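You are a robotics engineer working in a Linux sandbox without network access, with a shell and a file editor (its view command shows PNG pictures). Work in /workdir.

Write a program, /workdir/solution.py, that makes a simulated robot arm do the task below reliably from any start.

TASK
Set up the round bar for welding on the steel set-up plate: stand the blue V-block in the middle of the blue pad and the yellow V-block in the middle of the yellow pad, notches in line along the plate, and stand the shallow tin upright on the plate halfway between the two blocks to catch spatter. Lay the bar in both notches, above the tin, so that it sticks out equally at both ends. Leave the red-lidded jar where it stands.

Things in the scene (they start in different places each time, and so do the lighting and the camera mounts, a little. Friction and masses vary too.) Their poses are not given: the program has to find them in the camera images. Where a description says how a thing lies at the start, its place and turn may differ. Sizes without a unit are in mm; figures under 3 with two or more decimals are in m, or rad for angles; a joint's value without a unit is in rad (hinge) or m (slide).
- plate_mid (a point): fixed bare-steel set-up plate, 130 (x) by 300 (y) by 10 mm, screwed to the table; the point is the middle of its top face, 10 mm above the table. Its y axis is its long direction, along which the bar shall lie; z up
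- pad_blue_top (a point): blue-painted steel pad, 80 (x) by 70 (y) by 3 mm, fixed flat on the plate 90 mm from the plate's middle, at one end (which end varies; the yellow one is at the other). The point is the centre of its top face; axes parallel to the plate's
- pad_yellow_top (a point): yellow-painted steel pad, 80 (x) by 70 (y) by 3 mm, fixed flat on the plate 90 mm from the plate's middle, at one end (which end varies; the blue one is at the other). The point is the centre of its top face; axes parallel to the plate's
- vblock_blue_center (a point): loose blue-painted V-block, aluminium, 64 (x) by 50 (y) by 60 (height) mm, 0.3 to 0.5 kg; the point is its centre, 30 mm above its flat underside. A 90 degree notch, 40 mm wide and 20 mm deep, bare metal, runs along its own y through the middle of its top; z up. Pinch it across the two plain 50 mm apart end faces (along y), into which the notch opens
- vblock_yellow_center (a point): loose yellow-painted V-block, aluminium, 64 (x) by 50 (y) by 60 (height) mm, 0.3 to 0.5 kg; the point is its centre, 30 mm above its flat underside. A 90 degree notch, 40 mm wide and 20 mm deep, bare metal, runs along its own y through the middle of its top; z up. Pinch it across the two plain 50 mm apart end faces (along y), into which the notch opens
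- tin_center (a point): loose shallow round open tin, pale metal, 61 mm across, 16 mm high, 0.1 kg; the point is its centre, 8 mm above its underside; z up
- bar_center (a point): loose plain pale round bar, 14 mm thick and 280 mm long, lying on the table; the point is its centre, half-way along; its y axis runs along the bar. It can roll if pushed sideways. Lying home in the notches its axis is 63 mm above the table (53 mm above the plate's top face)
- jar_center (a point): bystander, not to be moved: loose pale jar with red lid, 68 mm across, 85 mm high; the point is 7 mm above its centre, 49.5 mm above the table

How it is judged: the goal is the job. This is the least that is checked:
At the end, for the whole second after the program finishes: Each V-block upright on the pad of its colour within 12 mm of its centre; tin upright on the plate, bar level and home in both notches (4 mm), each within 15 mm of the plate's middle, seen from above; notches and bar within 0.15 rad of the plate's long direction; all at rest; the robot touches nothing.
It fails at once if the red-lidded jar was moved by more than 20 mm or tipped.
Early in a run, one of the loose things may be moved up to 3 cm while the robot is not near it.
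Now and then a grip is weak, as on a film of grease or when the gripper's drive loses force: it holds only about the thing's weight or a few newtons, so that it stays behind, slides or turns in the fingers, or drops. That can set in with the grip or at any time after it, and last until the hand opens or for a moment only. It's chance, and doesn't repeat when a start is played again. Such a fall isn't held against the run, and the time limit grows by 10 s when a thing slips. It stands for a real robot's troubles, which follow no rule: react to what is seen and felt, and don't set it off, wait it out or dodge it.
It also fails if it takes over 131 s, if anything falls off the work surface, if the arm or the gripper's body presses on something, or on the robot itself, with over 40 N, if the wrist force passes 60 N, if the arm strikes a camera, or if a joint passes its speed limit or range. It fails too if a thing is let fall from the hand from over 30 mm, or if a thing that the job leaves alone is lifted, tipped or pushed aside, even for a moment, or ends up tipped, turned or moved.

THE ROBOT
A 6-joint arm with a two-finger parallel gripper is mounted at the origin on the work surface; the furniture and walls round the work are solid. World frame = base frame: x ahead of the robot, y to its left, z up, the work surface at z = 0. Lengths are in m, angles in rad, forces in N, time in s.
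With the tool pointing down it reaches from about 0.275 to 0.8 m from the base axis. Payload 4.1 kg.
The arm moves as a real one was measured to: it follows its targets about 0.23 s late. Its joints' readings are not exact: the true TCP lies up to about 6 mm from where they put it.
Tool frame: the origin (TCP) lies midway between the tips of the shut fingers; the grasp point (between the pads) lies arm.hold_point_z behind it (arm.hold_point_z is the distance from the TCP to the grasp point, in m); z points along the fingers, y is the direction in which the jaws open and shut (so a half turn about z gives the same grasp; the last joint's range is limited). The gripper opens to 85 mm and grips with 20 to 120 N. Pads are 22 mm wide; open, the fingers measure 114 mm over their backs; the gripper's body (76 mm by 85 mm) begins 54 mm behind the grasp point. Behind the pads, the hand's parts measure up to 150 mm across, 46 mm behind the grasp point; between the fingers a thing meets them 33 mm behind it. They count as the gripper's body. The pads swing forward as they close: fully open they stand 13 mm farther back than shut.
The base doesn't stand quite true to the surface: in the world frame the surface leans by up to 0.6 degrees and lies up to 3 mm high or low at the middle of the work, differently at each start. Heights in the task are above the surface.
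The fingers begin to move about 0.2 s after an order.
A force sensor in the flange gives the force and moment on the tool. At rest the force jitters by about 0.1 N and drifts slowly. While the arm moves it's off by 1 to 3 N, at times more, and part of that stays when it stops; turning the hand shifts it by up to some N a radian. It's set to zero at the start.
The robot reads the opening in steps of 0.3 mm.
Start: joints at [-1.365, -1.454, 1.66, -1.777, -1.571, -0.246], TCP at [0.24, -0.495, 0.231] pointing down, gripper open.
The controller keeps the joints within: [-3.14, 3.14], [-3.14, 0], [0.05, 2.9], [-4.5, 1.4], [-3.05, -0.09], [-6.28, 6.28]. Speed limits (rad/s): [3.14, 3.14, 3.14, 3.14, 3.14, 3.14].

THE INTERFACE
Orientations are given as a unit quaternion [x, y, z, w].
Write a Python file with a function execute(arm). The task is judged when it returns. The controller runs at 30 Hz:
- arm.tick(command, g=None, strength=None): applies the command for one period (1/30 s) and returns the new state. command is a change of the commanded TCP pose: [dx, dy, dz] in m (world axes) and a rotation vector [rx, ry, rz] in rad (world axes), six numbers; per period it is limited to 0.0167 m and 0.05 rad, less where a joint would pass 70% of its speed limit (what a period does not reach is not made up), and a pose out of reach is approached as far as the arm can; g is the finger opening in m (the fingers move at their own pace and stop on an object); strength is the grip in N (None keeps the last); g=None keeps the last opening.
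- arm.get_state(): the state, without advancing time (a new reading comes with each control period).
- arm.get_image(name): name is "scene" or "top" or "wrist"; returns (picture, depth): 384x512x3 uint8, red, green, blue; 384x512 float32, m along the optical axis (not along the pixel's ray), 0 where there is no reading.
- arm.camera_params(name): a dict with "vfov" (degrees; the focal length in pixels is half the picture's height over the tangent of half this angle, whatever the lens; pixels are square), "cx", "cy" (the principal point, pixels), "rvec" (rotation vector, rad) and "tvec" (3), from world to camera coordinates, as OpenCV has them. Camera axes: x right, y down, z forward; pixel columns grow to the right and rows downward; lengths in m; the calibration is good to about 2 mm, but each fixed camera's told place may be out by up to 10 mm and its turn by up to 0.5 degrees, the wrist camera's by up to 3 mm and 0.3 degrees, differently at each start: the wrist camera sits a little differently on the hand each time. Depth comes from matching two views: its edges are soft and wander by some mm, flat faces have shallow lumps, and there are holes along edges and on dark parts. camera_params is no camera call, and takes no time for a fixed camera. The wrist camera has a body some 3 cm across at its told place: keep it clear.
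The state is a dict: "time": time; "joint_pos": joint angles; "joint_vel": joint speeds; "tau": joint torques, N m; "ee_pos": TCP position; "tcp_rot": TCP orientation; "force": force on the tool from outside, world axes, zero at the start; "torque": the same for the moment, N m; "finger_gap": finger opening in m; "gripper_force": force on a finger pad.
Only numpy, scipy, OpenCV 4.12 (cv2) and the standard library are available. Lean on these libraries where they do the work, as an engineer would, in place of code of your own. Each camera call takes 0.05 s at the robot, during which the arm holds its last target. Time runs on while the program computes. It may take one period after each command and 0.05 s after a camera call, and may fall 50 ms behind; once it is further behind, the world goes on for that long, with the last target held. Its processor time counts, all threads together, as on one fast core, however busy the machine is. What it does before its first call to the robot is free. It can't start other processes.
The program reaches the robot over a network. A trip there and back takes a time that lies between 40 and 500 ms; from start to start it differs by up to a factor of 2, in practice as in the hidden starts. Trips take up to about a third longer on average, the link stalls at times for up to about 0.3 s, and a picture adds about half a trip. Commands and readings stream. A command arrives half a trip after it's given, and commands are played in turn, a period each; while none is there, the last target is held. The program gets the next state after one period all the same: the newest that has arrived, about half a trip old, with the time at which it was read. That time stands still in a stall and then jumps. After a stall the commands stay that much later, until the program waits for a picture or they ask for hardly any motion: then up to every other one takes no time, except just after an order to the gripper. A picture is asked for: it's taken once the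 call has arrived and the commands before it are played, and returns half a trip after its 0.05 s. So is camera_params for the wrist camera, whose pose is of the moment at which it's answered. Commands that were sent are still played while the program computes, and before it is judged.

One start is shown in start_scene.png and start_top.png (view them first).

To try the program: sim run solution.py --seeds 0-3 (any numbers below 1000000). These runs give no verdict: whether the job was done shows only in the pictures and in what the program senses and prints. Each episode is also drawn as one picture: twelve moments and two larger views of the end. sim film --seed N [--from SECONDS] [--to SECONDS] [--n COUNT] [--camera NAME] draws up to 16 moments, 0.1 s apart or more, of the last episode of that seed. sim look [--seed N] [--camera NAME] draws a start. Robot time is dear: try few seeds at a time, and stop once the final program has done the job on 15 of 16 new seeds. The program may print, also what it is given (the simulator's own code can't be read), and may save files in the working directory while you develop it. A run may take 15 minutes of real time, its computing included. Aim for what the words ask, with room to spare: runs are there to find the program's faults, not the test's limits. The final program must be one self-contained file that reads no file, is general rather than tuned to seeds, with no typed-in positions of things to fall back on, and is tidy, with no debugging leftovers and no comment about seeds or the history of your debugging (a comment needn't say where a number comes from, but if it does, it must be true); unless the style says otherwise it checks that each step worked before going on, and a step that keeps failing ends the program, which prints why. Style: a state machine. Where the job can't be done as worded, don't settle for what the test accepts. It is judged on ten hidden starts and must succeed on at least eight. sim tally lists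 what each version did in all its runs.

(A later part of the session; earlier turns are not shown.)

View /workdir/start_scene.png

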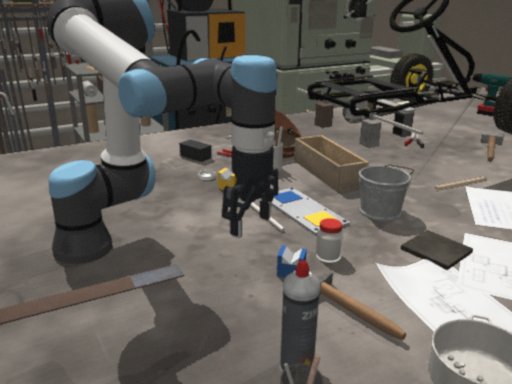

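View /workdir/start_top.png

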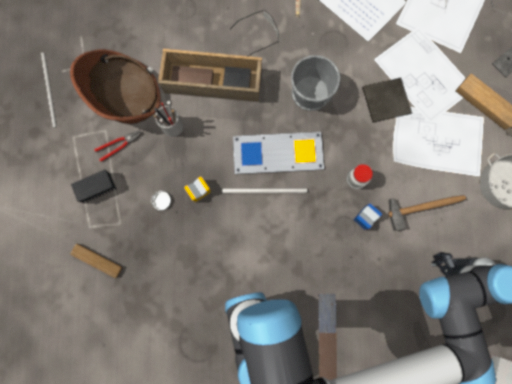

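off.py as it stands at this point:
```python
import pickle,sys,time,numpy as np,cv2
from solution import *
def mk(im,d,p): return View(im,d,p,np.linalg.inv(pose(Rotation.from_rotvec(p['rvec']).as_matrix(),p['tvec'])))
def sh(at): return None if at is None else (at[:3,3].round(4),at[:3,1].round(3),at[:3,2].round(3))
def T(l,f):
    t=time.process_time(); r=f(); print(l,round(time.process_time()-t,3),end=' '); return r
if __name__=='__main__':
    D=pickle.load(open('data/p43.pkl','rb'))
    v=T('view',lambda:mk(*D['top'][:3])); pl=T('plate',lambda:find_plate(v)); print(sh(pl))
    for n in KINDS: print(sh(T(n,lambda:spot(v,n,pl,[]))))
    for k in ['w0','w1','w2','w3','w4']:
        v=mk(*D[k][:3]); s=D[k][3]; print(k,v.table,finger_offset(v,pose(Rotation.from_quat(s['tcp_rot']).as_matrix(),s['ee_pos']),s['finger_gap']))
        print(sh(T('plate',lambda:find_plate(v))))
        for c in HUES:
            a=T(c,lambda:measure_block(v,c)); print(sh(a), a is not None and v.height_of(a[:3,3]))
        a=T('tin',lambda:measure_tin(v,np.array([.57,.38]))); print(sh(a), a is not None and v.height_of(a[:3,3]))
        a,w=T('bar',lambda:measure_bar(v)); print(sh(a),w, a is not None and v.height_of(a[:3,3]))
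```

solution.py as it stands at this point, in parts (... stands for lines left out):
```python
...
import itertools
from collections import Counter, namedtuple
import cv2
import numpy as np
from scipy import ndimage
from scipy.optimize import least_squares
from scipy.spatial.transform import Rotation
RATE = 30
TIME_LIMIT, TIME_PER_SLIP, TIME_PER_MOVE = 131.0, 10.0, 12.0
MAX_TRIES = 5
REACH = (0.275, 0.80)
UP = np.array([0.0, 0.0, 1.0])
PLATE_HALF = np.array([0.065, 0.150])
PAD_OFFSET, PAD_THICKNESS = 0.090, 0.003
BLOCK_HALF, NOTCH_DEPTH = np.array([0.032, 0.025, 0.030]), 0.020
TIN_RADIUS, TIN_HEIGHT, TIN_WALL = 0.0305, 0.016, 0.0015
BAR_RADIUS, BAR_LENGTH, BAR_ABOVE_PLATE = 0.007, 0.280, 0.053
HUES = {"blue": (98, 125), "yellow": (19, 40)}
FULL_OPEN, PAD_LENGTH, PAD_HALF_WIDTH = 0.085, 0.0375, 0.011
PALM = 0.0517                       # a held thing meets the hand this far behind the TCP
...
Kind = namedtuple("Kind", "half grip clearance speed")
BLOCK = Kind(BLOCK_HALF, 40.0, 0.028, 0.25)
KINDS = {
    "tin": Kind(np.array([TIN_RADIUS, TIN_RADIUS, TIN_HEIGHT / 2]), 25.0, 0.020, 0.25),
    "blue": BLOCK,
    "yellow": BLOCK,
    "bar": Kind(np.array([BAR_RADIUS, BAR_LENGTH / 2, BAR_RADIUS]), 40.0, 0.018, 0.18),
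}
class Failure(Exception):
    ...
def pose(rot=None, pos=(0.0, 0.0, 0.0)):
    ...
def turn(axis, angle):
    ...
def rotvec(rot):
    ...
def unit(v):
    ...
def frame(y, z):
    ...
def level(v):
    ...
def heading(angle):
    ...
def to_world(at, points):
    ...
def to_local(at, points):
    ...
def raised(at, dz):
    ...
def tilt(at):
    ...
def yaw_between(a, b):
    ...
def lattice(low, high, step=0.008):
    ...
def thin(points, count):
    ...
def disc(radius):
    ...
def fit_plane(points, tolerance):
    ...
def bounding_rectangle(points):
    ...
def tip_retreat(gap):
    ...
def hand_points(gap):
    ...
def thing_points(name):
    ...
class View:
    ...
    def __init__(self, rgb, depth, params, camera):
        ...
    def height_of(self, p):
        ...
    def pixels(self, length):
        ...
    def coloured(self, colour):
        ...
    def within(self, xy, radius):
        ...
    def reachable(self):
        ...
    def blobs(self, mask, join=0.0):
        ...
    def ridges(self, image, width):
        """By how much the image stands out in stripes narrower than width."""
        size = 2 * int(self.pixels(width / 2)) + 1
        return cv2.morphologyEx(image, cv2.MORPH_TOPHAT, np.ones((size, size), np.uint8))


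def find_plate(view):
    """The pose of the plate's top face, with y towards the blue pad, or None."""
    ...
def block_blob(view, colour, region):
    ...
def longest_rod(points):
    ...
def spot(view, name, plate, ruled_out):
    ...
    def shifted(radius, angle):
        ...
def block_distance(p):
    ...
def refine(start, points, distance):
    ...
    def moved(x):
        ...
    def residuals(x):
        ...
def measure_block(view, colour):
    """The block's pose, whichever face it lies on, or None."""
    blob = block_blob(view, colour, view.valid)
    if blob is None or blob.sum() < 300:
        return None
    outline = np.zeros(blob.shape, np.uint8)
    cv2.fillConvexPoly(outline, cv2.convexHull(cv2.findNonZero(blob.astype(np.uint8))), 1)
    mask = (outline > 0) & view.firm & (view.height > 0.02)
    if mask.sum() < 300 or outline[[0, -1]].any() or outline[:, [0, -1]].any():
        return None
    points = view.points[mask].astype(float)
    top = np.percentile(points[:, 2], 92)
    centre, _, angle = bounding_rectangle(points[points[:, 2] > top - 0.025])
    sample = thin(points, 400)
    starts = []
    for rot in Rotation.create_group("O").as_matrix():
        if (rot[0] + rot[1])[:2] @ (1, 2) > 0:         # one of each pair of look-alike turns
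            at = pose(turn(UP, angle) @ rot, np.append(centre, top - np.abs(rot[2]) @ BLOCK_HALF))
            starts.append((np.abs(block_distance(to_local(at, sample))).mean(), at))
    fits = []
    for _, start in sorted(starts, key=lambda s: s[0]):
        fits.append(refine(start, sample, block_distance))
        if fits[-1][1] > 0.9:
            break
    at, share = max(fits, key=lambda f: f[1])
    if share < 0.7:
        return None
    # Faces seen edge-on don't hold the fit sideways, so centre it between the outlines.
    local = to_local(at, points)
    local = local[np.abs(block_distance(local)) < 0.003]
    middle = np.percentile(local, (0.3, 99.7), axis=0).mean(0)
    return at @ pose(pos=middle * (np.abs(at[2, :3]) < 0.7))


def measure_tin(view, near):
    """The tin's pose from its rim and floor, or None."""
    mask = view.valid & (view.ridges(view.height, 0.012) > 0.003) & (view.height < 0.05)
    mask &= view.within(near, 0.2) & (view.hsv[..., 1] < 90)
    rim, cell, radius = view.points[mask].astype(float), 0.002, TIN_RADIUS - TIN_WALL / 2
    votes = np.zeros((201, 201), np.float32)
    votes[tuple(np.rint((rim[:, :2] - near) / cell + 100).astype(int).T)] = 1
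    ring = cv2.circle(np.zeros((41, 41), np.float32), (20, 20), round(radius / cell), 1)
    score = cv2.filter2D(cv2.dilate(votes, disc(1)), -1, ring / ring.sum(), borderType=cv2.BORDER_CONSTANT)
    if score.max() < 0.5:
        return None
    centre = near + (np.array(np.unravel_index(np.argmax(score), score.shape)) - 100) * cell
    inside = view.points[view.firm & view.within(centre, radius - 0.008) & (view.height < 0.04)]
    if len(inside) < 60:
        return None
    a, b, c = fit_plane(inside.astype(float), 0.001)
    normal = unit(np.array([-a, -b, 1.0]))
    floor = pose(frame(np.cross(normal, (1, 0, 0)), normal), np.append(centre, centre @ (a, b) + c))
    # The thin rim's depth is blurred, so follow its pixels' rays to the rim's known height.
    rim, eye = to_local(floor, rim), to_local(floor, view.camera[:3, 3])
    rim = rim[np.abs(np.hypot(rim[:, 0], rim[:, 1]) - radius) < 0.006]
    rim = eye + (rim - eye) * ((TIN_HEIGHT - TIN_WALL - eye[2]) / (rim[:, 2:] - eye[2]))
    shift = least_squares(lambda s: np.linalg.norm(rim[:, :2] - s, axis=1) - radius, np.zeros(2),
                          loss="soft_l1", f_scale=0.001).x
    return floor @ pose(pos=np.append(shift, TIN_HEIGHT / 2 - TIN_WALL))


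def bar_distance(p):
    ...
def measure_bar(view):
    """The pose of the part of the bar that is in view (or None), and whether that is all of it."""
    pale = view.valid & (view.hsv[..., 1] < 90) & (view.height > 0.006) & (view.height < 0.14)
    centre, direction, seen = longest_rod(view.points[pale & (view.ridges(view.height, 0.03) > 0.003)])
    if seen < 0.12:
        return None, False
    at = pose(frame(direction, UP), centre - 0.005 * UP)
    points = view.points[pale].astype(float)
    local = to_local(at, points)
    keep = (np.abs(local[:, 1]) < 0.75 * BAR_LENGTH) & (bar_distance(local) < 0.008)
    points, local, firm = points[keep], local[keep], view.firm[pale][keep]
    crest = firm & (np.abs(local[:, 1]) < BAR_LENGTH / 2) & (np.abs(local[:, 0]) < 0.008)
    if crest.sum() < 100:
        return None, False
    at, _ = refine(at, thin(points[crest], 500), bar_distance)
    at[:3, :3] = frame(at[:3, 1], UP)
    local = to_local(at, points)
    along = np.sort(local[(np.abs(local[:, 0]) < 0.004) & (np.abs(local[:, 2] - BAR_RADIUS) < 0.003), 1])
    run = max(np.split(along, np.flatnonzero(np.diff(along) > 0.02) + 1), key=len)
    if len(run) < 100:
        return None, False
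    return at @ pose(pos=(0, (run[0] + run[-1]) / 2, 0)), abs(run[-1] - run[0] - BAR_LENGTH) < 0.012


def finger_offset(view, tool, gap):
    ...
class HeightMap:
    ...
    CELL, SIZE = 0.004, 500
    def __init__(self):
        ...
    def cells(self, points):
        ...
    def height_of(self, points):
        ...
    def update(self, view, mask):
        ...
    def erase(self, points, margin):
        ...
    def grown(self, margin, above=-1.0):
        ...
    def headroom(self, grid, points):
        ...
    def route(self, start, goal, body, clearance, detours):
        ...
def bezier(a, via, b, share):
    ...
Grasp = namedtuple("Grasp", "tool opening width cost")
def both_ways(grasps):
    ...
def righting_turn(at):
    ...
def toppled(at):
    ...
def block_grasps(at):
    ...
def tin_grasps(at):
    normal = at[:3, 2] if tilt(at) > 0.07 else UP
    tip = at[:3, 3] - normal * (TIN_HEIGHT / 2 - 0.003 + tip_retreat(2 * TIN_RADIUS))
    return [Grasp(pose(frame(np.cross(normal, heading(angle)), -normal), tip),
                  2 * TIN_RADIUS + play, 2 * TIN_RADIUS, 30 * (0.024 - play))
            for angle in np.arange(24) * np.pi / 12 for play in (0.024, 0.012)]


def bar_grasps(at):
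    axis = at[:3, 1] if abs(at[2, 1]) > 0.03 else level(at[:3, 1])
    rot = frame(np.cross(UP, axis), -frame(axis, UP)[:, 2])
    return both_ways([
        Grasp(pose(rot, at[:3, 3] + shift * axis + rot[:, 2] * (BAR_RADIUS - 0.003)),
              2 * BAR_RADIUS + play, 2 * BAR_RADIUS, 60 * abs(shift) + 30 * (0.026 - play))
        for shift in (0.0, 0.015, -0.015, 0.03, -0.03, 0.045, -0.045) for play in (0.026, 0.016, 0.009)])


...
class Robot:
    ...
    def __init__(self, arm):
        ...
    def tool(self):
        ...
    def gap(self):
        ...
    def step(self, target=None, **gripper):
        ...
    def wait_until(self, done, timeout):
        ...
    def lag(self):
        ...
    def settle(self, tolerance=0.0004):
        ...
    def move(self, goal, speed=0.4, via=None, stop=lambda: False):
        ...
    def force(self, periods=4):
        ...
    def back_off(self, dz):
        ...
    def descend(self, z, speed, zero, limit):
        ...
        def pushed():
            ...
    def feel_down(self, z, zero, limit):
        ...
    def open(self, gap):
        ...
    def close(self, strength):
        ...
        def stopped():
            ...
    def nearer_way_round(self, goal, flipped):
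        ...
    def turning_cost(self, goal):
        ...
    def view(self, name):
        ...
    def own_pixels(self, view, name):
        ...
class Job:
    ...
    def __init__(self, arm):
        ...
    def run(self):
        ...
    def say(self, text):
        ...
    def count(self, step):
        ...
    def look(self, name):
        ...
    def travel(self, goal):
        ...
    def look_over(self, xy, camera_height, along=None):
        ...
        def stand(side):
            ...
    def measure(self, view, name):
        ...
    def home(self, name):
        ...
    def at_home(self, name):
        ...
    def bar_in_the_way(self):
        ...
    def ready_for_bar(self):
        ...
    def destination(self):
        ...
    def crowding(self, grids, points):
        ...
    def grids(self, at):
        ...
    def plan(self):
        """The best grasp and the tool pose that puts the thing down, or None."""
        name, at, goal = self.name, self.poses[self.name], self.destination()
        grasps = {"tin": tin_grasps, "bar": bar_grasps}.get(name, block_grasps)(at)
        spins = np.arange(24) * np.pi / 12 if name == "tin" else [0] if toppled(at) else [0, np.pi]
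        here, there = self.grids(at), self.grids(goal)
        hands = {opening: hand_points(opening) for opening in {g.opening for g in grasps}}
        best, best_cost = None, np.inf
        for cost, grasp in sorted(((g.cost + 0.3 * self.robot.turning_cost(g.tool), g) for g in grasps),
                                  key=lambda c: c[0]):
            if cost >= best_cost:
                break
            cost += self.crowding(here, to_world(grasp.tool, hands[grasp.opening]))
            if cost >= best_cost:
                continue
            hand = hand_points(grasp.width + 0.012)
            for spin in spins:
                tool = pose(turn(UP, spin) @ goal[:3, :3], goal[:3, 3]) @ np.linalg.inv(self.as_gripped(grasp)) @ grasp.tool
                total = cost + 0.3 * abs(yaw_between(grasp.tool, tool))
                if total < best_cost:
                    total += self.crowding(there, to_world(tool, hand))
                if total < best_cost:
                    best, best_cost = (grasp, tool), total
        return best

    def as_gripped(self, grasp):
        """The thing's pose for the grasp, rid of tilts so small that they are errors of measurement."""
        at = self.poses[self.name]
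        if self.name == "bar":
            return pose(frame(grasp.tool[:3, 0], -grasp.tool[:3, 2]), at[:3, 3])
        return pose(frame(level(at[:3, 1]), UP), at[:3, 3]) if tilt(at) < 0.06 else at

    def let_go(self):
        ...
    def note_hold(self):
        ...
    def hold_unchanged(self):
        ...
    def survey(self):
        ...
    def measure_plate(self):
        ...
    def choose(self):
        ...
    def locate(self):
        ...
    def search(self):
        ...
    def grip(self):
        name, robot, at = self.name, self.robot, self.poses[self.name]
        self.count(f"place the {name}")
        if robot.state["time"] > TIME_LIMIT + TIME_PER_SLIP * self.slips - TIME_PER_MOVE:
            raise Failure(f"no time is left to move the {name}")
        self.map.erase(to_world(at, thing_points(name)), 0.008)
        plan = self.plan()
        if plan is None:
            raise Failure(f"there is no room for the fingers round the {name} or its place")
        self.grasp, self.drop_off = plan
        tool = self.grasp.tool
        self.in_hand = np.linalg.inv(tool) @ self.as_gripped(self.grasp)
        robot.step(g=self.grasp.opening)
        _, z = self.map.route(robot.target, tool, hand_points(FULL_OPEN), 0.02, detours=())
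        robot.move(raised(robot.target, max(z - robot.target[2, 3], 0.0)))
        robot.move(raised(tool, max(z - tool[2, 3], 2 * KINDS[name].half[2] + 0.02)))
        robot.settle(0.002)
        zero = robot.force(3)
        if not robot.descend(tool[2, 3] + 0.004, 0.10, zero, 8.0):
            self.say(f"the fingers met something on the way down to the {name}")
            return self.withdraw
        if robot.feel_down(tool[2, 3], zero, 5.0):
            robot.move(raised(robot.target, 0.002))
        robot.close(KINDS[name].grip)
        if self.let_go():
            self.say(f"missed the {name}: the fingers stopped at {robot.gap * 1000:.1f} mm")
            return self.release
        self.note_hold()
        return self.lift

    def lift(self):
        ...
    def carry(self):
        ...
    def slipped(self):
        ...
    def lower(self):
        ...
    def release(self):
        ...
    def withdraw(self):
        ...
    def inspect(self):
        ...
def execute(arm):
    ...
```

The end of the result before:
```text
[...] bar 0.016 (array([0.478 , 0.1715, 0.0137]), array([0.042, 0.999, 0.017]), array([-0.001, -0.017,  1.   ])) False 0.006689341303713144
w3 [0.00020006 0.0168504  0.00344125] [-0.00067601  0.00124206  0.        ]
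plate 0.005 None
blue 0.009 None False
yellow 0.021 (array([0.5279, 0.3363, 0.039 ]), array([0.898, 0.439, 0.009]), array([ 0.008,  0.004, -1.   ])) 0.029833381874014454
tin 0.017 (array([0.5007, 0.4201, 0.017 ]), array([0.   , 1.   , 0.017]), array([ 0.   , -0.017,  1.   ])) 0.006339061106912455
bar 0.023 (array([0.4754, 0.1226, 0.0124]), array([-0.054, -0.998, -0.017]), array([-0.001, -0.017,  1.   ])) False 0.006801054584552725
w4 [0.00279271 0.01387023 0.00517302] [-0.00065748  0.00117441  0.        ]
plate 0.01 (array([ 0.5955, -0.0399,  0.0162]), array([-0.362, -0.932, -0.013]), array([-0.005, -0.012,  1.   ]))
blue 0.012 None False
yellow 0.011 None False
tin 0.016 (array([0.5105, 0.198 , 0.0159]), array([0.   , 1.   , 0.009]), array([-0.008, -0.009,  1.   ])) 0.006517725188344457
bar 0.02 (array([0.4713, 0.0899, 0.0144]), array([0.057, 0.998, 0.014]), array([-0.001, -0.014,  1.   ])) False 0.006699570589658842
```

```bash
cd /workdir; cat > t.py <<'E'
from off import *
D=pickle.load(open('data/p43.pkl','rb'))
v=mk(*D['w2'][:3]); s=np.s_[150:250,60:190]
h=v.height; b=cv2.medianBlur(h,3); g=cv2.GaussianBlur(b,(0,0),1)
print((h[198,98:162]*1000).round(0)); print((v.ridges(g,.012)[198,98:162]*1000).round(1))
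print(np.percentile(v.ridges(g,.012)[50:250,250:450],[50,99,99.9]))
E
python3 t.py
```

```text
[ 1.  2.  2.  2. -1.  2.  4.  2.  1.  0.  2.  1.  2. -2.  1.  2.  3.  1.
  4.  2.  3.  2.  2.  2.  2.  3.  2.  1.  1.  2.  5.  7. 10. 11.  8.  4.
  1. -0.  1.  1. -1.  1. -0.  1.  2. -0. -0.  1. -1.  0. -0. -0.  0. -0.
 -1. -0. -0.  2.  1.  1.  1.  1.  0.  1.]
[0.  0.1 0.3 0.3 0.2 0.1 0.  0.  0.  0.  0.  0.  0.  0.  0.1 0.1 0.2 0.3
 0.3 0.3 0.1 0.1 0.1 0.2 0.2 0.2 0.  0.  0.1 0.7 2.3 5.  7.2 7.3 5.4 2.4
 0.  0.  0.  0.1 0.1 0.  0.  0.2 0.3 0.4 0.3 0.2 0.1 0.  0.1 0.1 0.1 0.
 0.  0.  0.  0.1 0.3 0.4 0.4 0.3 0.4 0.5]
[0.00017651 0.00082359 0.00552158]
```

```bash
cd /workdir; python3 - <<'E'
s=open('solution.py').read()
def rep(a,b):
    global s
    assert s.count(a)==1,(a,s.count(a)); s=s.replace(a,b)
rep('''np.ones((size, size), np.uint8))
''','''np.ones((size, size), np.uint8))

    def relief(self, width):
        return self.ridges(cv2.GaussianBlur(cv2.medianBlur(self.height, 3), (0, 0), 1), width)
''')
rep("(view.ridges(view.height, 0.012) > 0.003)","(view.relief(0.014) > 0.0025)")
rep("(view.ridges(view.height, 0.03) > 0.003)","(view.relief(0.03) > 0.0025)")
rep("if mask.sum() < 300 or outline[[0, -1]].any() or outline[:, [0, -1]].any():","if mask.sum() < 300 or outline[4:-4, 4:-4].sum() < outline.sum():")
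rep("if fits[-1][1] > 0.9:","if len(fits) >= 2 and max(share for _, share in fits) > 0.9:")
rep("    axis = at[:3, 1] if abs(at[2, 1]) > 0.03 else level(at[:3, 1])\n","    axis = at[:3, 1]\n")
rep('''        if self.name == "bar":
            return pose(frame(grasp.tool[:3, 0], -grasp.tool[:3, 2]), at[:3, 3])
        return pose(frame(level(at[:3, 1]), UP), at[:3, 3]) if tilt(at) < 0.06 else at''','''        if self.name == "bar" or tilt(at) > 0.06:
            return at
        return pose(frame(level(at[:3, 1]), UP), at[:3, 3])''')
s=s.replace("self.as_gripped(grasp)","self.as_gripped()").replace("self.as_gripped(self.grasp)","self.as_gripped()").replace("def as_gripped(self, grasp)","def as_gripped(self)")
rep("normal = at[:3, 2] if tilt(at) > 0.07 else UP","normal = at[:3, 2] if tilt(at) > 0.06 else UP")
open('solution.py','w').write(s)
E
python3 off.py | grep -E "^(w|tin|yel)"
cat > tail.py <<'E'

import pickle
class Rec:
    def __init__(s,arm): s.arm=arm; s.log=[]; s.pics=[]; s.job=None; s.st=''; s.hold_point_z=arm.hold_point_z
    def tick(s,c,**k):
        st=s.arm.tick(c,**k); s.log.append((s.st,s.job.robot.target[:3,3].copy(),k,st)); return st
    def get_state(s): return s.arm.get_state()
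    def camera_params(s,n): return s.arm.camera_params(n)
    def get_image(s,n):
        r=s.arm.get_image(n); rb=s.job.robot; st=s.arm.get_state()
        cam=rb.top_camera.copy() if n=='top' else pose(Rotation.from_quat(st['tcp_rot']).as_matrix(),st['ee_pos'])@rb.mount
        s.pics.append((n,s.st,s.job.name,r[0],r[1],rb.params[n],cam,st)); return r
def execute(arm):
    r=Rec(arm); j=r.job=Job(r); state=j.survey; line=[]
    if 'hook' in globals(): hook(j)
    try:
        while state:
            r.st=state.__name__; line.append(f"{r.st}@{j.robot.state['time']:.1f}")
            state=state()
            if r.st=='grip':
                g=j.grasp; print('   ',j.name,'at',j.poses[j.name][:3,3].round(3),'cost',round(g.cost,2),'open',round(g.opening,3),'lean',round(np.pi-tilt(g.tool),2),'gap',round(j.robot.gap,4),'gf',round(j.robot.state['gripper_force'],1),'dz',round((j.robot.target[2,3]-g.tool[2,3])*1000,1))
            if r.st=='lift': print('    carry z',round(j.via[2]-j.grasp.tool[2,3],3))
            if r.st=='lower': print('    lowered dz',round((j.robot.state['ee_pos'][2]-j.drop_off[2,3])*1000,1))
        j.say('done')
    except Failure as e: j.say(f'FAIL {r.st}: {e}')
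    finally:
        print(' '.join(line)); f=f"data/r{int(abs(r.pics[0][5]['tvec'][1])*1e6)}.pkl"; print(f)
        pickle.dump((r.log,r.pics),open(f,'wb'))
E
cat solution.py tail.py > dev.py; sim run dev.py --seeds 0
```

```text
tin 0.045 (array([0.5847, 0.3852, 0.015 ]), array([0., 1., 0.]), array([0., 0., 1.]))
yellow 0.008 (array([0.5378, 0.2888, 0.06  ]), array([0., 1., 0.]), array([0., 0., 1.]))
w0 [0.0113801  0.00915002 0.00252056] [-0.00065887  0.00115502  0.        ]
yellow 0.006 None False
tin 0.006 None False
w1 [0.01069715 0.01302923 0.00129873] [-0.00076546  0.0011401   0.        ]
yellow 0.006 None False
tin 0.006 None False
w2 [0.00804794 0.01568814 0.00047265] [-0.00070377  0.00117571  0.        ]
yellow 0.017 (array([0.5391, 0.3148, 0.0396]), array([0.899, 0.438, 0.03 ]), array([-0.026, -0.015,  1.   ])) 0.02980789357347156
tin 0.012 (array([0.5719, 0.3902, 0.0197]), array([0.   , 1.   , 0.008]), array([ 0.004, -0.008,  1.   ])) 0.008508382630270754
w3 [0.00020006 0.0168504  0.00344125] [-0.00067601  0.00124206  0.        ]
yellow 0.011 None False
tin 0.006 None False
w4 [0.00279271 0.01387023 0.00517302] [-0.00065748  0.00117441  0.        ]
yellow 0.007 None False
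tin 0.006 None False
seed 0: ran (124.99 s, 0.88 s of it while the program computed)
  peaks (forces smoothed over 0.04 s; joint_speed as a share of its limit): {'wrist_N': 26.71, 'joint_speed': 0.53}
  printed:
        tin at [0.576 0.39  0.018] cost 0.0 open 0.085 lean 0.0 gap 0.0592 gf 27.9 dz 0.0
        carry z 0.081
    [  12.6 s] tin has slipped out of the fingers
        tin at [0.579 0.388 0.018] cost 0.0 open 0.085 lean 0.0 gap 0.0587 gf 27.3 dz 0.0
        carry z 0.082
        lowered dz 0.4
    [  29.0 s] tin is [-1.3 -0.2  0.3] mm from its place
        blue at [ 0.464 -0.337  0.035] cost 0.0 open 0.078 lean 0.0 gap 0.0494 gf 46.5 dz 0.0
        carry z 0.047
        lowered dz 1.5
    [  43.2 s] blue is [0.9 0.4 0.9] mm from its place, 0.017 rad askew
        yellow at [0.539 0.312 0.038] cost 0.0 open 0.078 lean 0.0 gap 0.0494 gf 47.3 dz 0.0
        carry z 0.043
        lowered dz -0.2
    [  59.7 s] yellow is [ 0.7 -1.5 -1.1] mm from its place, 0.011 rad askew
    [  61.4 s] tin is [-0.5 -1.5  0.5] mm from its place
    [  61.4 s] blue is [ 0.3 -3.3 -0.1] mm from its place, 0.006 rad askew
    [  61.4 s] yellow is [ 1.5 -0.6 -0.1] mm from its place, 0.004 rad askew
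        bar at [0.473 0.101 0.014] cost 0.0 open 0.04 lean 0.02 gap 0.0127 gf 42.3 dz 0.0
        carry z 0.093
        lowered dz 4.0
    [  77.1 s] bar is [-0.6  1.5  3.5] mm from its place, 0.001 rad askew: not good enough
        bar at [ 0.596 -0.039  0.073] cost 0.0 open 0.04 lean 0.02 gap 0.0127 gf 43.4 dz 0.0
        carry z 0.034
        lowered dz 3.4
    [  88.8 s] bar is [-0.6 -0.7  3.6] mm from its place, 0.003 rad askew: not good enough
        bar at [ 0.597 -0.037  0.073] cost 0.0 open 0.04 lean 0.02 gap 0.0127 gf 43.5 dz 0.0
        carry z 0.035
        lowered dz 3.5
    [ 100.4 s] bar is [-1.   2.2  3.8] mm from its place, 0.010 rad askew: not good enough
        bar at [ 0.596 -0.04   0.073] cost 0.0 open 0.04 lean 0.01 gap 0.0127 gf 43.4 dz 0.0
        carry z 0.036
        lowered dz 4.0
    [ 112.0 s] bar is [-0.2 -0.6  3.7] mm from its place, 0.011 rad askew: not good enough
        bar at [ 0.597 -0.037  0.073] cost 0.0 open 0.04 lean 0.01 gap 0.0127 gf 43.6 dz 0.0
        carry z 0.035
        lowered dz 3.6
    [ 123.4 s] bar is [ 1.1 -1.9  3.8] mm from its place, 0.012 rad askew: not good enough
    [ 123.4 s] FAIL grip: 5 tries to place the bar have failed
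    survey@0.0 measure_plate@0.2 choose@3.7 locate@3.7 grip@6.3 lift@11.3 slipped@12.0 withdraw@12.6 locate@13.2 grip@14.6 lift@18.5 carry@19.7 lower@22.9 release@26.1 withdraw@26.5 locate@26.9 choose@29.0 locate@29.0 grip@31.2 lift@35.7 carry@36.6 lower@38.8 release@40.8 withdraw@41.2 locate@41.8 choose@43.2 locate@43.2 grip@45.9 lift@52.2 carry@53.1 lower@55.4 release@57.3 withdraw@57.7 locate@58.3 inspect@59.7 choose@61.4 locate@61.4 grip@63.3 lift@68.2 carry@69.5 lower@71.6 release@73.3 withdraw@73.8 locate@74.3 grip@77.1 lift@82.0 carry@82.9 lower@83.1 release@85.0 withdraw@85.4 locate@86.0 grip@88.8 lift@93.9 carry@94.7 lower@95.0 release@96.8 withdraw@97.2 locate@97.8 grip@100.4 lift@105.1 carry@105.9 lower@106.5 release@108.3 withdraw@108.7 locate@109.3 grip@112.0 lift@116.8 carry@117.5 lower@118.0 release@119.8 withdraw@120.2 locate@120.8 grip@123.4
    data/r538544.pkl
seed 0 drawn, picture: /workdir/pics/film_2_0.png
1 run
```

View /workdir/pics/film_2_0.png

```bash
cd /workdir; cat > sheet.py <<'E'
import pickle,sys,cv2,numpy as np
from solution import *
log,pics=pickle.load(open(sys.argv[1],'rb'))
idx=[int(a) for a in sys.argv[2].split(',')] if len(sys.argv)>2 else range(len(pics))
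t=[]
for i in idx:
    n,st,name,im,d,p,cam,s=pics[i]; o=im[...,::-1].copy(); cv2.putText(o,f"{i} {st} {name} {s['time']:.1f}",(5,20),0,.7,(0,255,0),2); t.append(o)
c=4 if len(t)<=12 else 6
while len(t)%c: t.append(t[0]*0)
m=np.vstack([np.hstack(t[i:i+c]) for i in range(0,len(t),c)]); cv2.imwrite('m.png',cv2.resize(m,None,fx=4/c,fy=4/c,interpolation=cv2.INTER_AREA))
E
cat > tr.py <<'E'
import pickle,sys,numpy as np
log,pics=pickle.load(open(sys.argv[1],'rb'))
a,b,k=map(float,sys.argv[2:5])
for st,tg,g,s in [l for l in log if a<=l[3]['time']<=b][::int(k)]: print(st,round(s['time'],2),round(tg[2]*1000,1),round(s['ee_pos'][2]*1000,1),s['force'].round(1),round(s['finger_gap']*1000,1),round(s['gripper_force'],1),g or '')
E
python3 sheet.py data/r538544.pkl $(seq -s, 0 29); python3 tr.py data/r538544.pkl 8.5 12.6 3; echo;  python3 tr.py data/r538544.pkl 38.8 41.3 2; echo; python3 tr.py data/r538544.pkl 71.6 73.8 2
```

View /workdir/m.png

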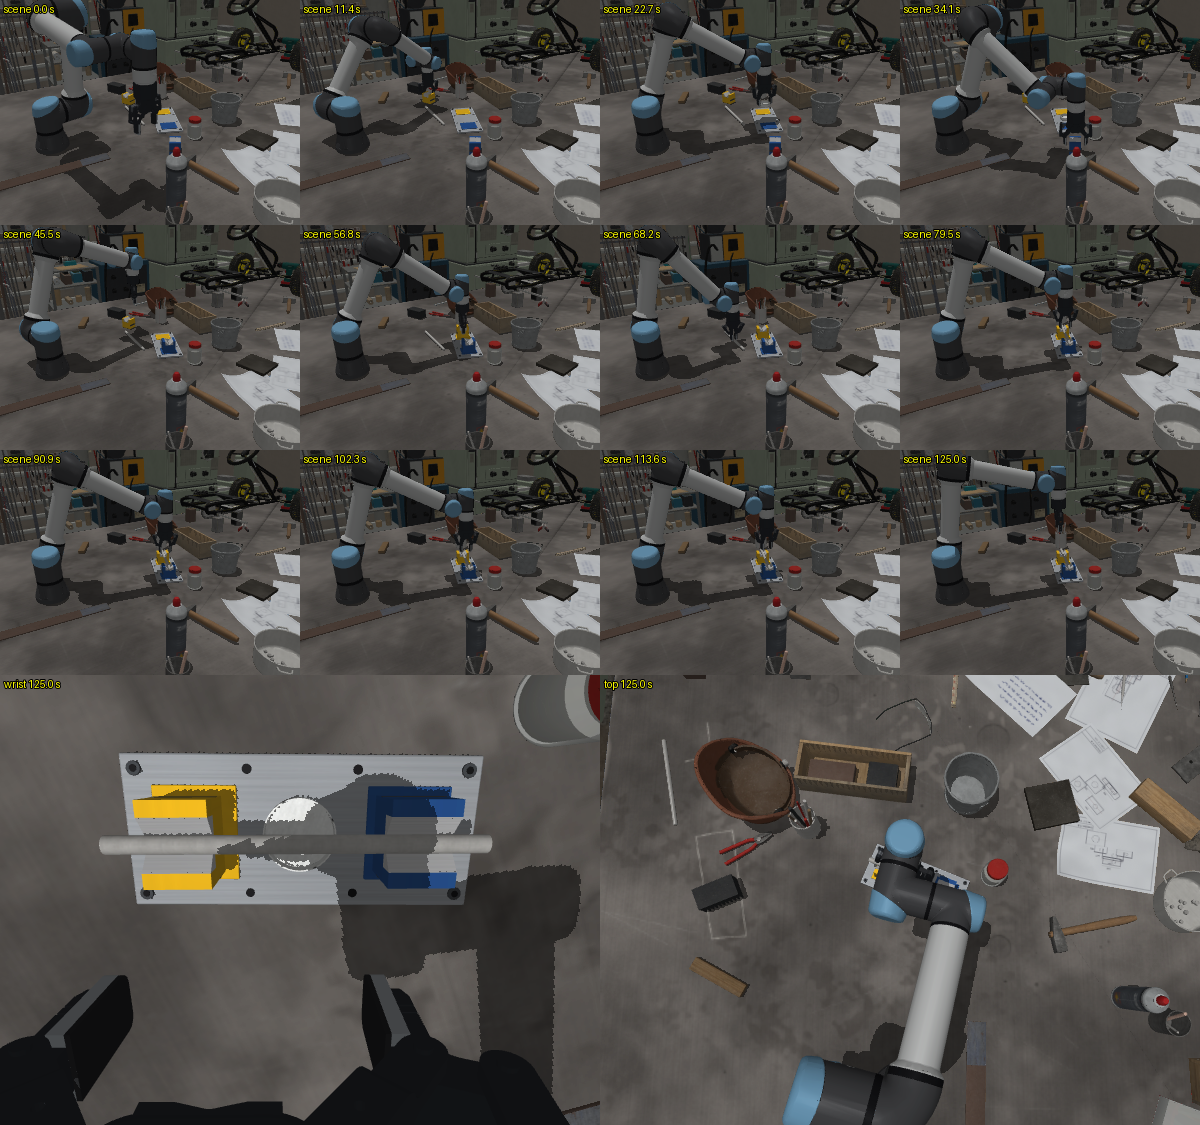

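```text
grip 8.5 75.0 76.9 [ 3.6 -1.4  0.4] 84.9 0.0 
grip 8.58 70.3 76.8 [ 3.4 -1.2  0.4] 84.9 0.0 
grip 8.7 63.2 75.8 [ 3.4 -1.6  0.7] 84.9 0.0 
grip 8.8 54.5 72.9 [ 3.9 -1.4  0.3] 84.9 0.0 
grip 8.9 45.0 67.8 [ 3.4 -1.9  0. ] 84.9 0.0 
grip 8.99 35.3 61.5 [ 3.5 -1.9  1.1] 84.9 0.0 
grip 9.09 26.3 53.3 [ 3.1 -1.7  0.6] 84.9 0.0 
grip 9.2 18.6 43.6 [ 3.8 -2.1  0.1] 84.9 0.0 
grip 9.29 12.9 35.3 [ 4.5 -1.8 -0.5] 84.9 0.0 
grip 9.38 10.1 27.6 [ 3.8 -1.4 -0.4] 84.9 0.0 
grip 9.45 9.9 22.6 [ 3.6 -1.5  0.1] 84.9 0.0 
grip 9.6 9.9 14.5 [ 3.8 -2.   0.4] 84.9 0.0 
grip 9.7 9.9 12.0 [ 3.6 -2.2  0. ] 84.9 0.0 
grip 9.79 9.1 10.8 [ 3.4 -1.8  0. ] 84.9 0.0 
grip 9.9 7.9 10.3 [ 3.5 -1.7  0.4] 84.9 0.0 
grip 10.0 6.7 9.6 [ 3.6 -2.2  0.4] 84.9 0.0 
grip 10.09 5.9 8.8 [ 3.5 -1.6  0.7] 84.9 0.0 
grip 10.2 5.9 7.7 [ 3.6 -1.7  0.1] 84.9 0.0 
grip 10.29 5.9 6.8 [ 3.9 -2.1  0.1] 84.9 0.0 
grip 10.39 5.9 6.3 [ 3.8 -1.6 -0.2] 84.9 0.0 
grip 10.5 5.9 6.1 [ 3.8 -1.4  0.4] 84.9 0.0 
grip 10.58 5.9 6.0 [ 3.8 -1.6  0.1] 84.9 0.0 
grip 10.7 5.9 5.9 [ 4.  -1.5  0.3] 84.9 0.0 
grip 10.8 5.9 5.9 [ 3.7 -1.5  0.2] 72.8 0.0 
grip 10.89 5.9 5.9 [ 5.3 -3.8 11.6] 59.8 10.4 
grip 10.99 5.9 6.2 [ 3.8 -1.1  2.5] 59.2 27.9 
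grip 11.1 5.9 6.2 [ 4.1 -1.6  2.7] 59.2 27.9 
lift 11.38 7.4 6.2 [ 3.9 -1.7  2.4] 59.2 27.9 
lift 11.48 14.3 6.3 [ 4.1 -1.2  1. ] 59.2 27.7 
lift 11.59 25.5 7.3 [ 3.7 -1.1 -1.3] 59.2 27.6 
lift 11.68 39.2 11.1 [ 3.9 -1.8 -1.5] 59.2 27.6 
lift 11.79 53.8 19.3 [ 3.9 -1.6 -2.7] 59.2 27.6 
lift 11.88 67.5 29.2 [ 4.1 -2.9 -1.8] 58.7 9.9 
slipped 11.98 78.7 41.9 [ 3.9 -2.  -0.7] 46.5 0.0 
slipped 12.07 78.7 54.0 [ 3.9 -1.1 -0.7] 32.1 0.0 
slipped 12.18 78.7 66.6 [ 3.7 -1.3 -0.3] 14.9 0.0 
slipped 12.29 78.7 73.6 [ 3.2 -1.2 -0.4] 0.3 0.0 
slipped 12.37 78.7 75.9 [ 3.6 -1.2 -0.2] 0.0 0.0 
slipped 12.48 78.7 77.6 [ 4.  -1.4 -0.4] 0.0 0.0 
slipped 12.59 78.7 78.3 [ 3.7 -1.1 -0.8] 0.0 0.0 

lower 39.09 67.4 67.0 [  3.  -16.8  -4.1] 49.4 45.6 
lower 39.16 67.4 67.1 [  3.  -17.   -4.3] 49.4 45.6 
lower 39.21 67.2 67.0 [  3. -17.  -4.] 49.4 45.6 
lower 39.29 66.0 67.1 [  2.9 -17.1  -4.2] 49.4 45.6 
lower 39.37 63.7 67.0 [  3.  -17.   -4.1] 49.4 45.6 
lower 39.43 60.7 66.8 [  3.2 -17.3  -3.7] 49.4 45.6 
lower 39.48 57.1 66.4 [  2.7 -16.8  -3.6] 49.4 45.6 
lower 39.57 53.3 64.6 [  3.  -16.5  -3.9] 49.4 45.6 
lower 39.62 49.5 62.9 [  3.5 -16.4  -3.2] 49.4 45.6 
lower 39.69 46.0 60.2 [  3.3 -17.   -3.4] 49.4 45.6 
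lower 39.77 42.9 56.7 [  2.7 -17.2  -3.4] 49.4 45.6 
lower 39.82 40.7 54.2 [  2.9 -17.   -3.4] 49.4 45.6 
lower 39.9 39.4 50.0 [  3.5 -16.9  -3.7] 49.4 45.6 
lower 39.96 39.2 47.2 [  2.7 -16.6  -4.1] 49.4 45.6 
lower 40.02 39.2 44.4 [  3.  -16.7  -4.5] 49.4 45.6 
lower 40.09 39.2 42.3 [  2.5 -17.1  -4.5] 49.4 45.6 
lower 40.17 39.2 40.8 [  3.3 -16.5  -3.8] 49.4 45.6 
lower 40.21 38.4 40.2 [  3.2 -17.   -3.9] 49.4 45.6 
lower 40.28 37.6 39.6 [  3.  -16.8  -3.4] 49.4 45.6 
lower 40.37 36.8 39.1 [  3.2 -16.8  -3.4] 49.4 45.6 
lower 40.43 36.0 38.6 [  2.8 -16.8  -3.2] 49.4 45.6 
lower 40.5 35.2 38.0 [  2.9 -16.8  -3.4] 49.4 45.6 
lower 40.56 34.4 37.4 [  3.3 -16.7  -3.4] 49.4 45.6 
lower 40.61 33.6 36.9 [  3.3 -16.5  -3.9] 49.4 45.6 
lower 40.68 32.9 36.0 [  3.3 -17.2  -2.8] 49.4 45.7 
lower 40.76 32.1 35.7 [ -0.1 -15.5  12.2] 49.4 47.5 
release 40.83 35.8 35.5 [ -2.3 -14.7  22.1] 49.4 48.8 
release 40.9 35.8 35.5 [ -3.1 -14.6  28.5] 49.4 49.6 
release 40.97 35.8 35.6 [  0.9 -15.6  17. ] 49.4 48.1 
release 41.03 35.8 35.7 [  3.8 -16.5   9.5] 49.4 47.2 
release 41.1 35.8 35.5 [  2.4 -16.8   0.4] 54.1 0.0 
release 41.16 35.8 35.4 [  3.4 -17.2   0.6] 61.5 0.0 
withdraw 41.22 36.5 35.5 [  3.2 -17.1   0. ] 62.0 0.0 
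withdraw 41.29 42.1 35.6 [  3.2 -16.9   0.2] 62.0 0.0 

carry 71.6 102.4 102.1 [ 5.4 -3.6 -3.1] 12.7 41.6 
lower 71.85 102.4 102.1 [ 6.  -3.6 -3.8] 12.7 41.6 
lower 71.92 102.4 102.1 [ 6.1 -4.  -3.7] 12.7 41.6 
lower 71.97 102.3 102.1 [ 6.  -3.8 -3.8] 12.7 41.6 
lower 72.04 101.0 102.1 [ 5.9 -4.  -3.4] 12.7 41.6 
lower 72.12 98.8 102.1 [ 6.1 -4.  -3.6] 12.7 41.6 
lower 72.17 95.9 101.9 [ 5.8 -3.4 -3.2] 12.7 41.6 
lower 72.23 92.3 101.3 [ 5.9 -3.3 -3.2] 12.7 41.6 
lower 72.31 88.4 100.0 [ 5.6 -3.3 -3. ] 12.7 41.6 
lower 72.38 84.5 97.7 [ 6.4 -4.1 -3.5] 12.7 41.6 
lower 72.44 80.6 95.4 [ 6.3 -3.5 -3. ] 12.7 41.6 
lower 72.52 77.1 91.9 [ 6.1 -4.2 -2.6] 12.7 41.6 
lower 72.58 74.1 88.4 [ 6.  -4.3 -2.8] 12.7 41.6 
lower 72.64 71.9 85.3 [ 5.7 -3.9 -2.1] 12.7 41.6 
lower 72.72 70.7 81.3 [ 5.8 -3.9 -2.4] 12.7 41.6 
lower 72.78 70.5 78.1 [ 6.3 -4.1 -2.8] 12.7 41.6 
lower 72.83 70.5 76.0 [ 5.7 -3.5 -3. ] 12.7 41.6 
lower 72.91 70.5 73.6 [ 5.3 -3.6 -3.4] 12.7 41.6 
lower 72.98 70.5 72.1 [ 6.3 -3.7 -3.7] 12.7 41.6 
lower 73.03 69.7 71.5 [ 6.2 -3.9 -3.7] 12.7 41.6 
lower 73.11 68.9 70.9 [ 6.1 -3.8 -3. ] 12.7 41.6 
lower 73.17 68.1 70.5 [ 6.  -3.8 -2.9] 12.7 41.6 
lower 73.24 67.3 70.1 [ 6.9 -4.  -1.5] 12.7 41.8 
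lower 73.32 66.5 69.7 [ 5.3 -4.3  2.9] 12.7 42.3 
release 73.38 69.7 69.4 [ 2.4 -3.7 10.5] 12.7 43.2 {'g': 0.026000000000000002}
release 73.45 69.7 69.2 [-0.5 -3.  19.5] 12.7 44.3 
release 73.52 69.7 69.2 [ 0.1 -2.7 18.4] 12.7 44.2 
release 73.58 69.7 69.3 [ 3.7 -3.8  9.6] 12.7 43.1 
release 73.65 69.7 69.5 [ 6.7 -4.1  4.4] 12.7 42.5 
release 73.71 69.7 69.3 [ 6.  -4.3  0.7] 19.7 0.0 
withdraw 73.78 69.7 69.3 [ 6.2 -3.8  0.6] 25.9 0.0
```

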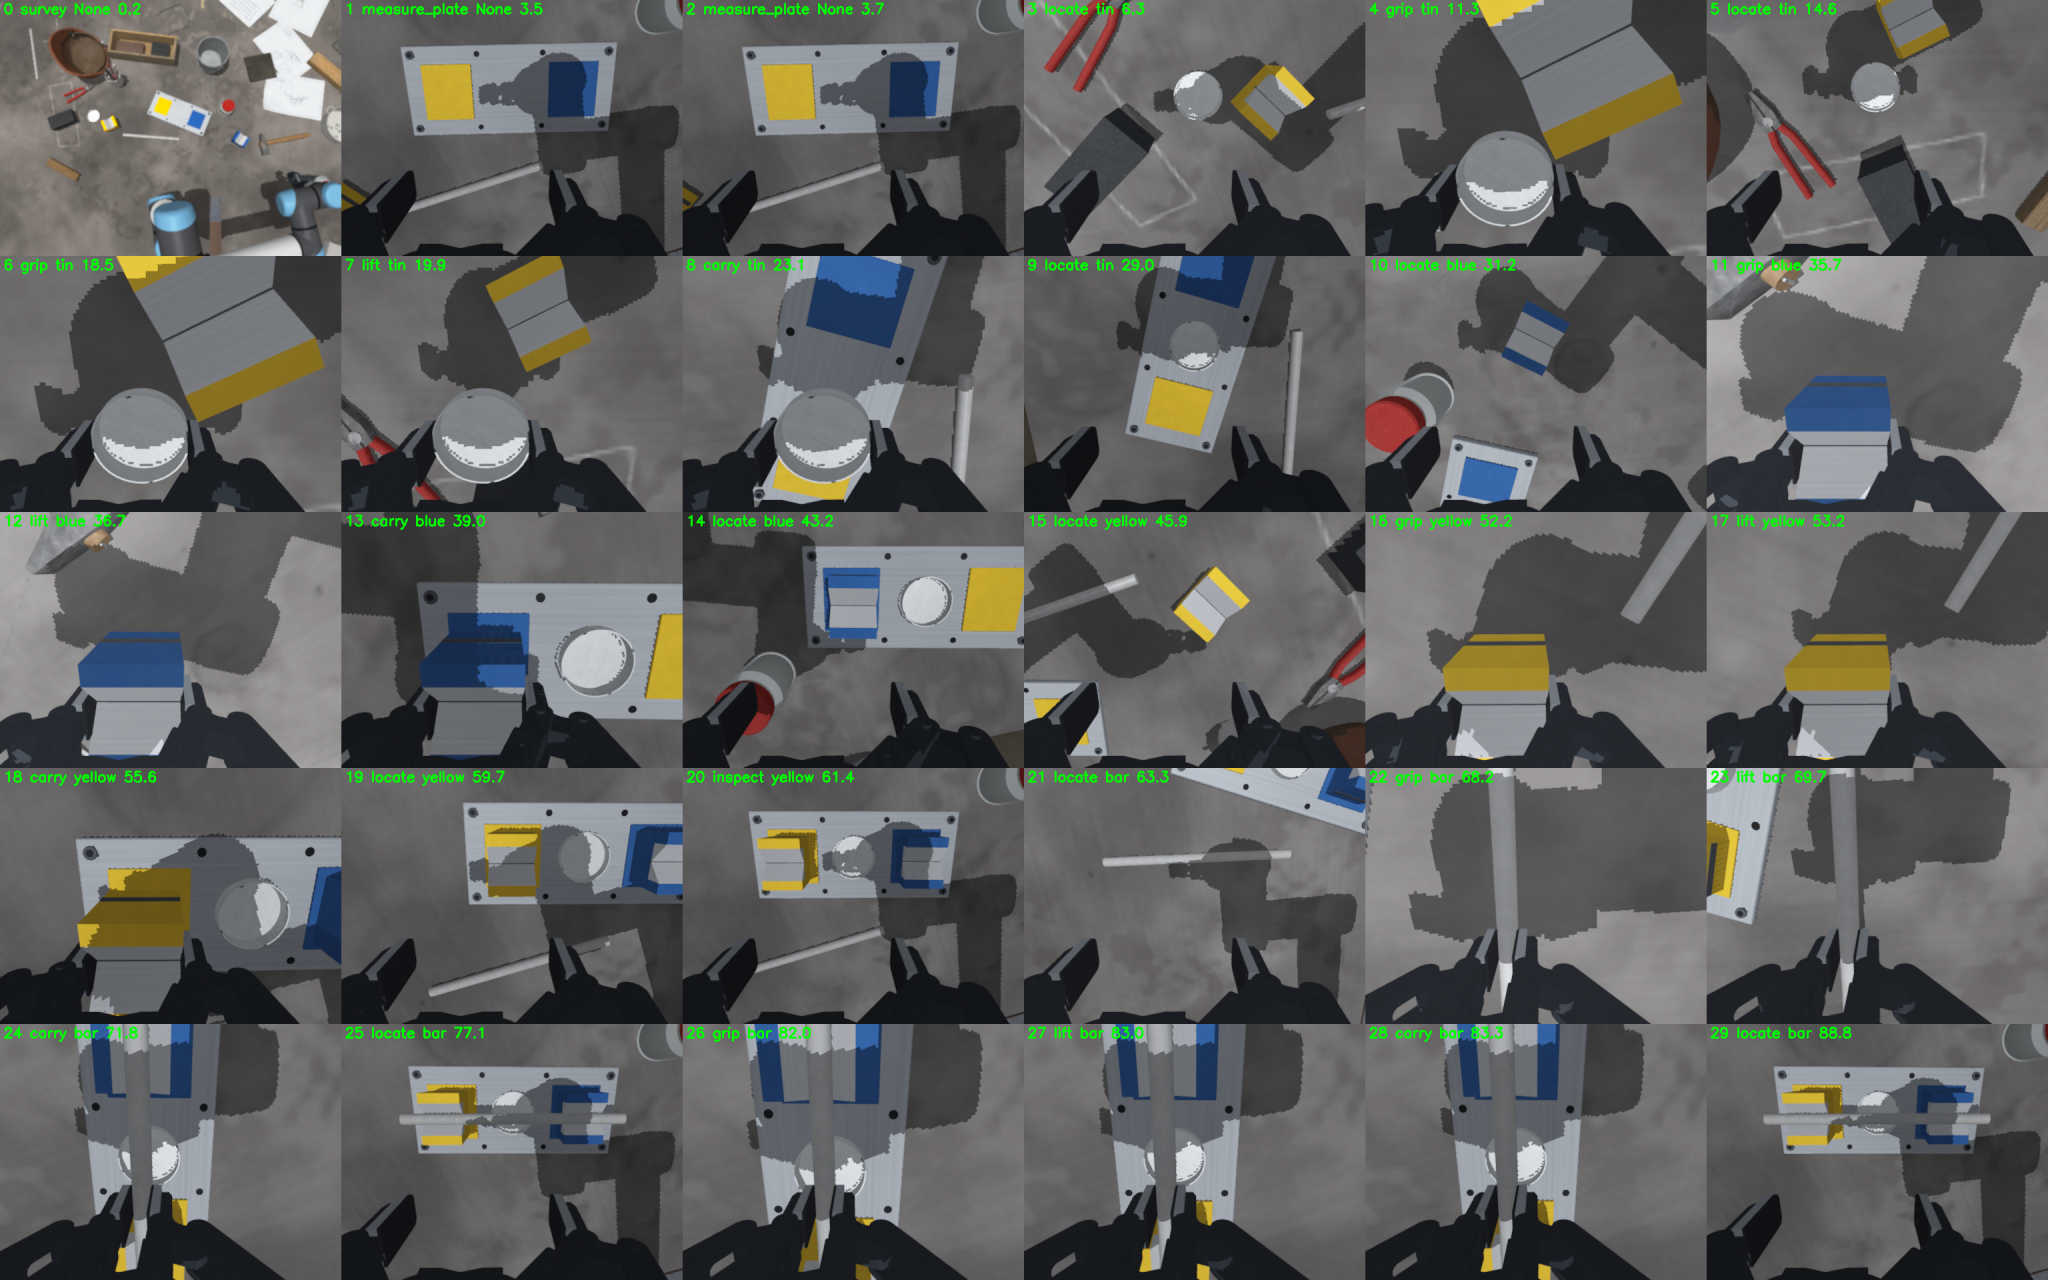

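```bash
cd /workdir; cat > t.py <<'E'
import pickle,sys
from solution import *
log,pics=pickle.load(open('data/r538544.pkl','rb'))
def V(i): n,st,name,im,d,p,cam,s=pics[i]; return View(im,d,p,cam)
pl=find_plate(V(1)); print(pl.round(4), V(1).height_of(pl[:3,3]))
o=np.zeros((900,1800,3),'u1')
for k,(i,sel) in enumerate([(20,(.07,.11)),(25,(.07,.11)),(25,(.035,.055))]):
    v=V(i); L=to_local(pl,v.points[v.firm]); Q=L[(abs(L[:,1])>sel[0])&(abs(L[:,1])<sel[1])&(abs(L[:,0])<.04)]
    for z in range(0,80,10): cv2.line(o,(k*600,800-z*8),(k*600+590,800-z*8),(0,70,0))
    for q in Q*8000: cv2.circle(o,(int(300+600*k+q[0]),int(800-q[2])),0,(255,255,255) if q[1]>0 else (0,200,255))
cv2.imwrite('m.png',o)
v=V(25); b,_=measure_bar(v); print(to_local(pl,b[:3,3]), [to_local(pl,measure_block(v,c)[:3,3]) for c in HUES])
E
python3 t.py
```

View /workdir/m.png

```text
[[-0.9324 -0.3615 -0.006   0.5955]
 [ 0.3615 -0.9322 -0.0154 -0.0401]
 [ 0.     -0.0165  0.9999  0.0165]
 [ 0.      0.      0.      1.    ]] 0.009936227964120298
Traceback (most recent call last):
  File "/workdir/t.py", line 12, in <module>
    v=V(25); b,_=measure_bar(v); print(to_local(pl,b[:3,3]), [to_local(pl,measure_block(v,c)[:3,3]) for c in HUES])
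                                                                          ~~~~~~~~~~~~~~~~~~^^^^^^
TypeError: 'NoneType' object is not subscriptable
```

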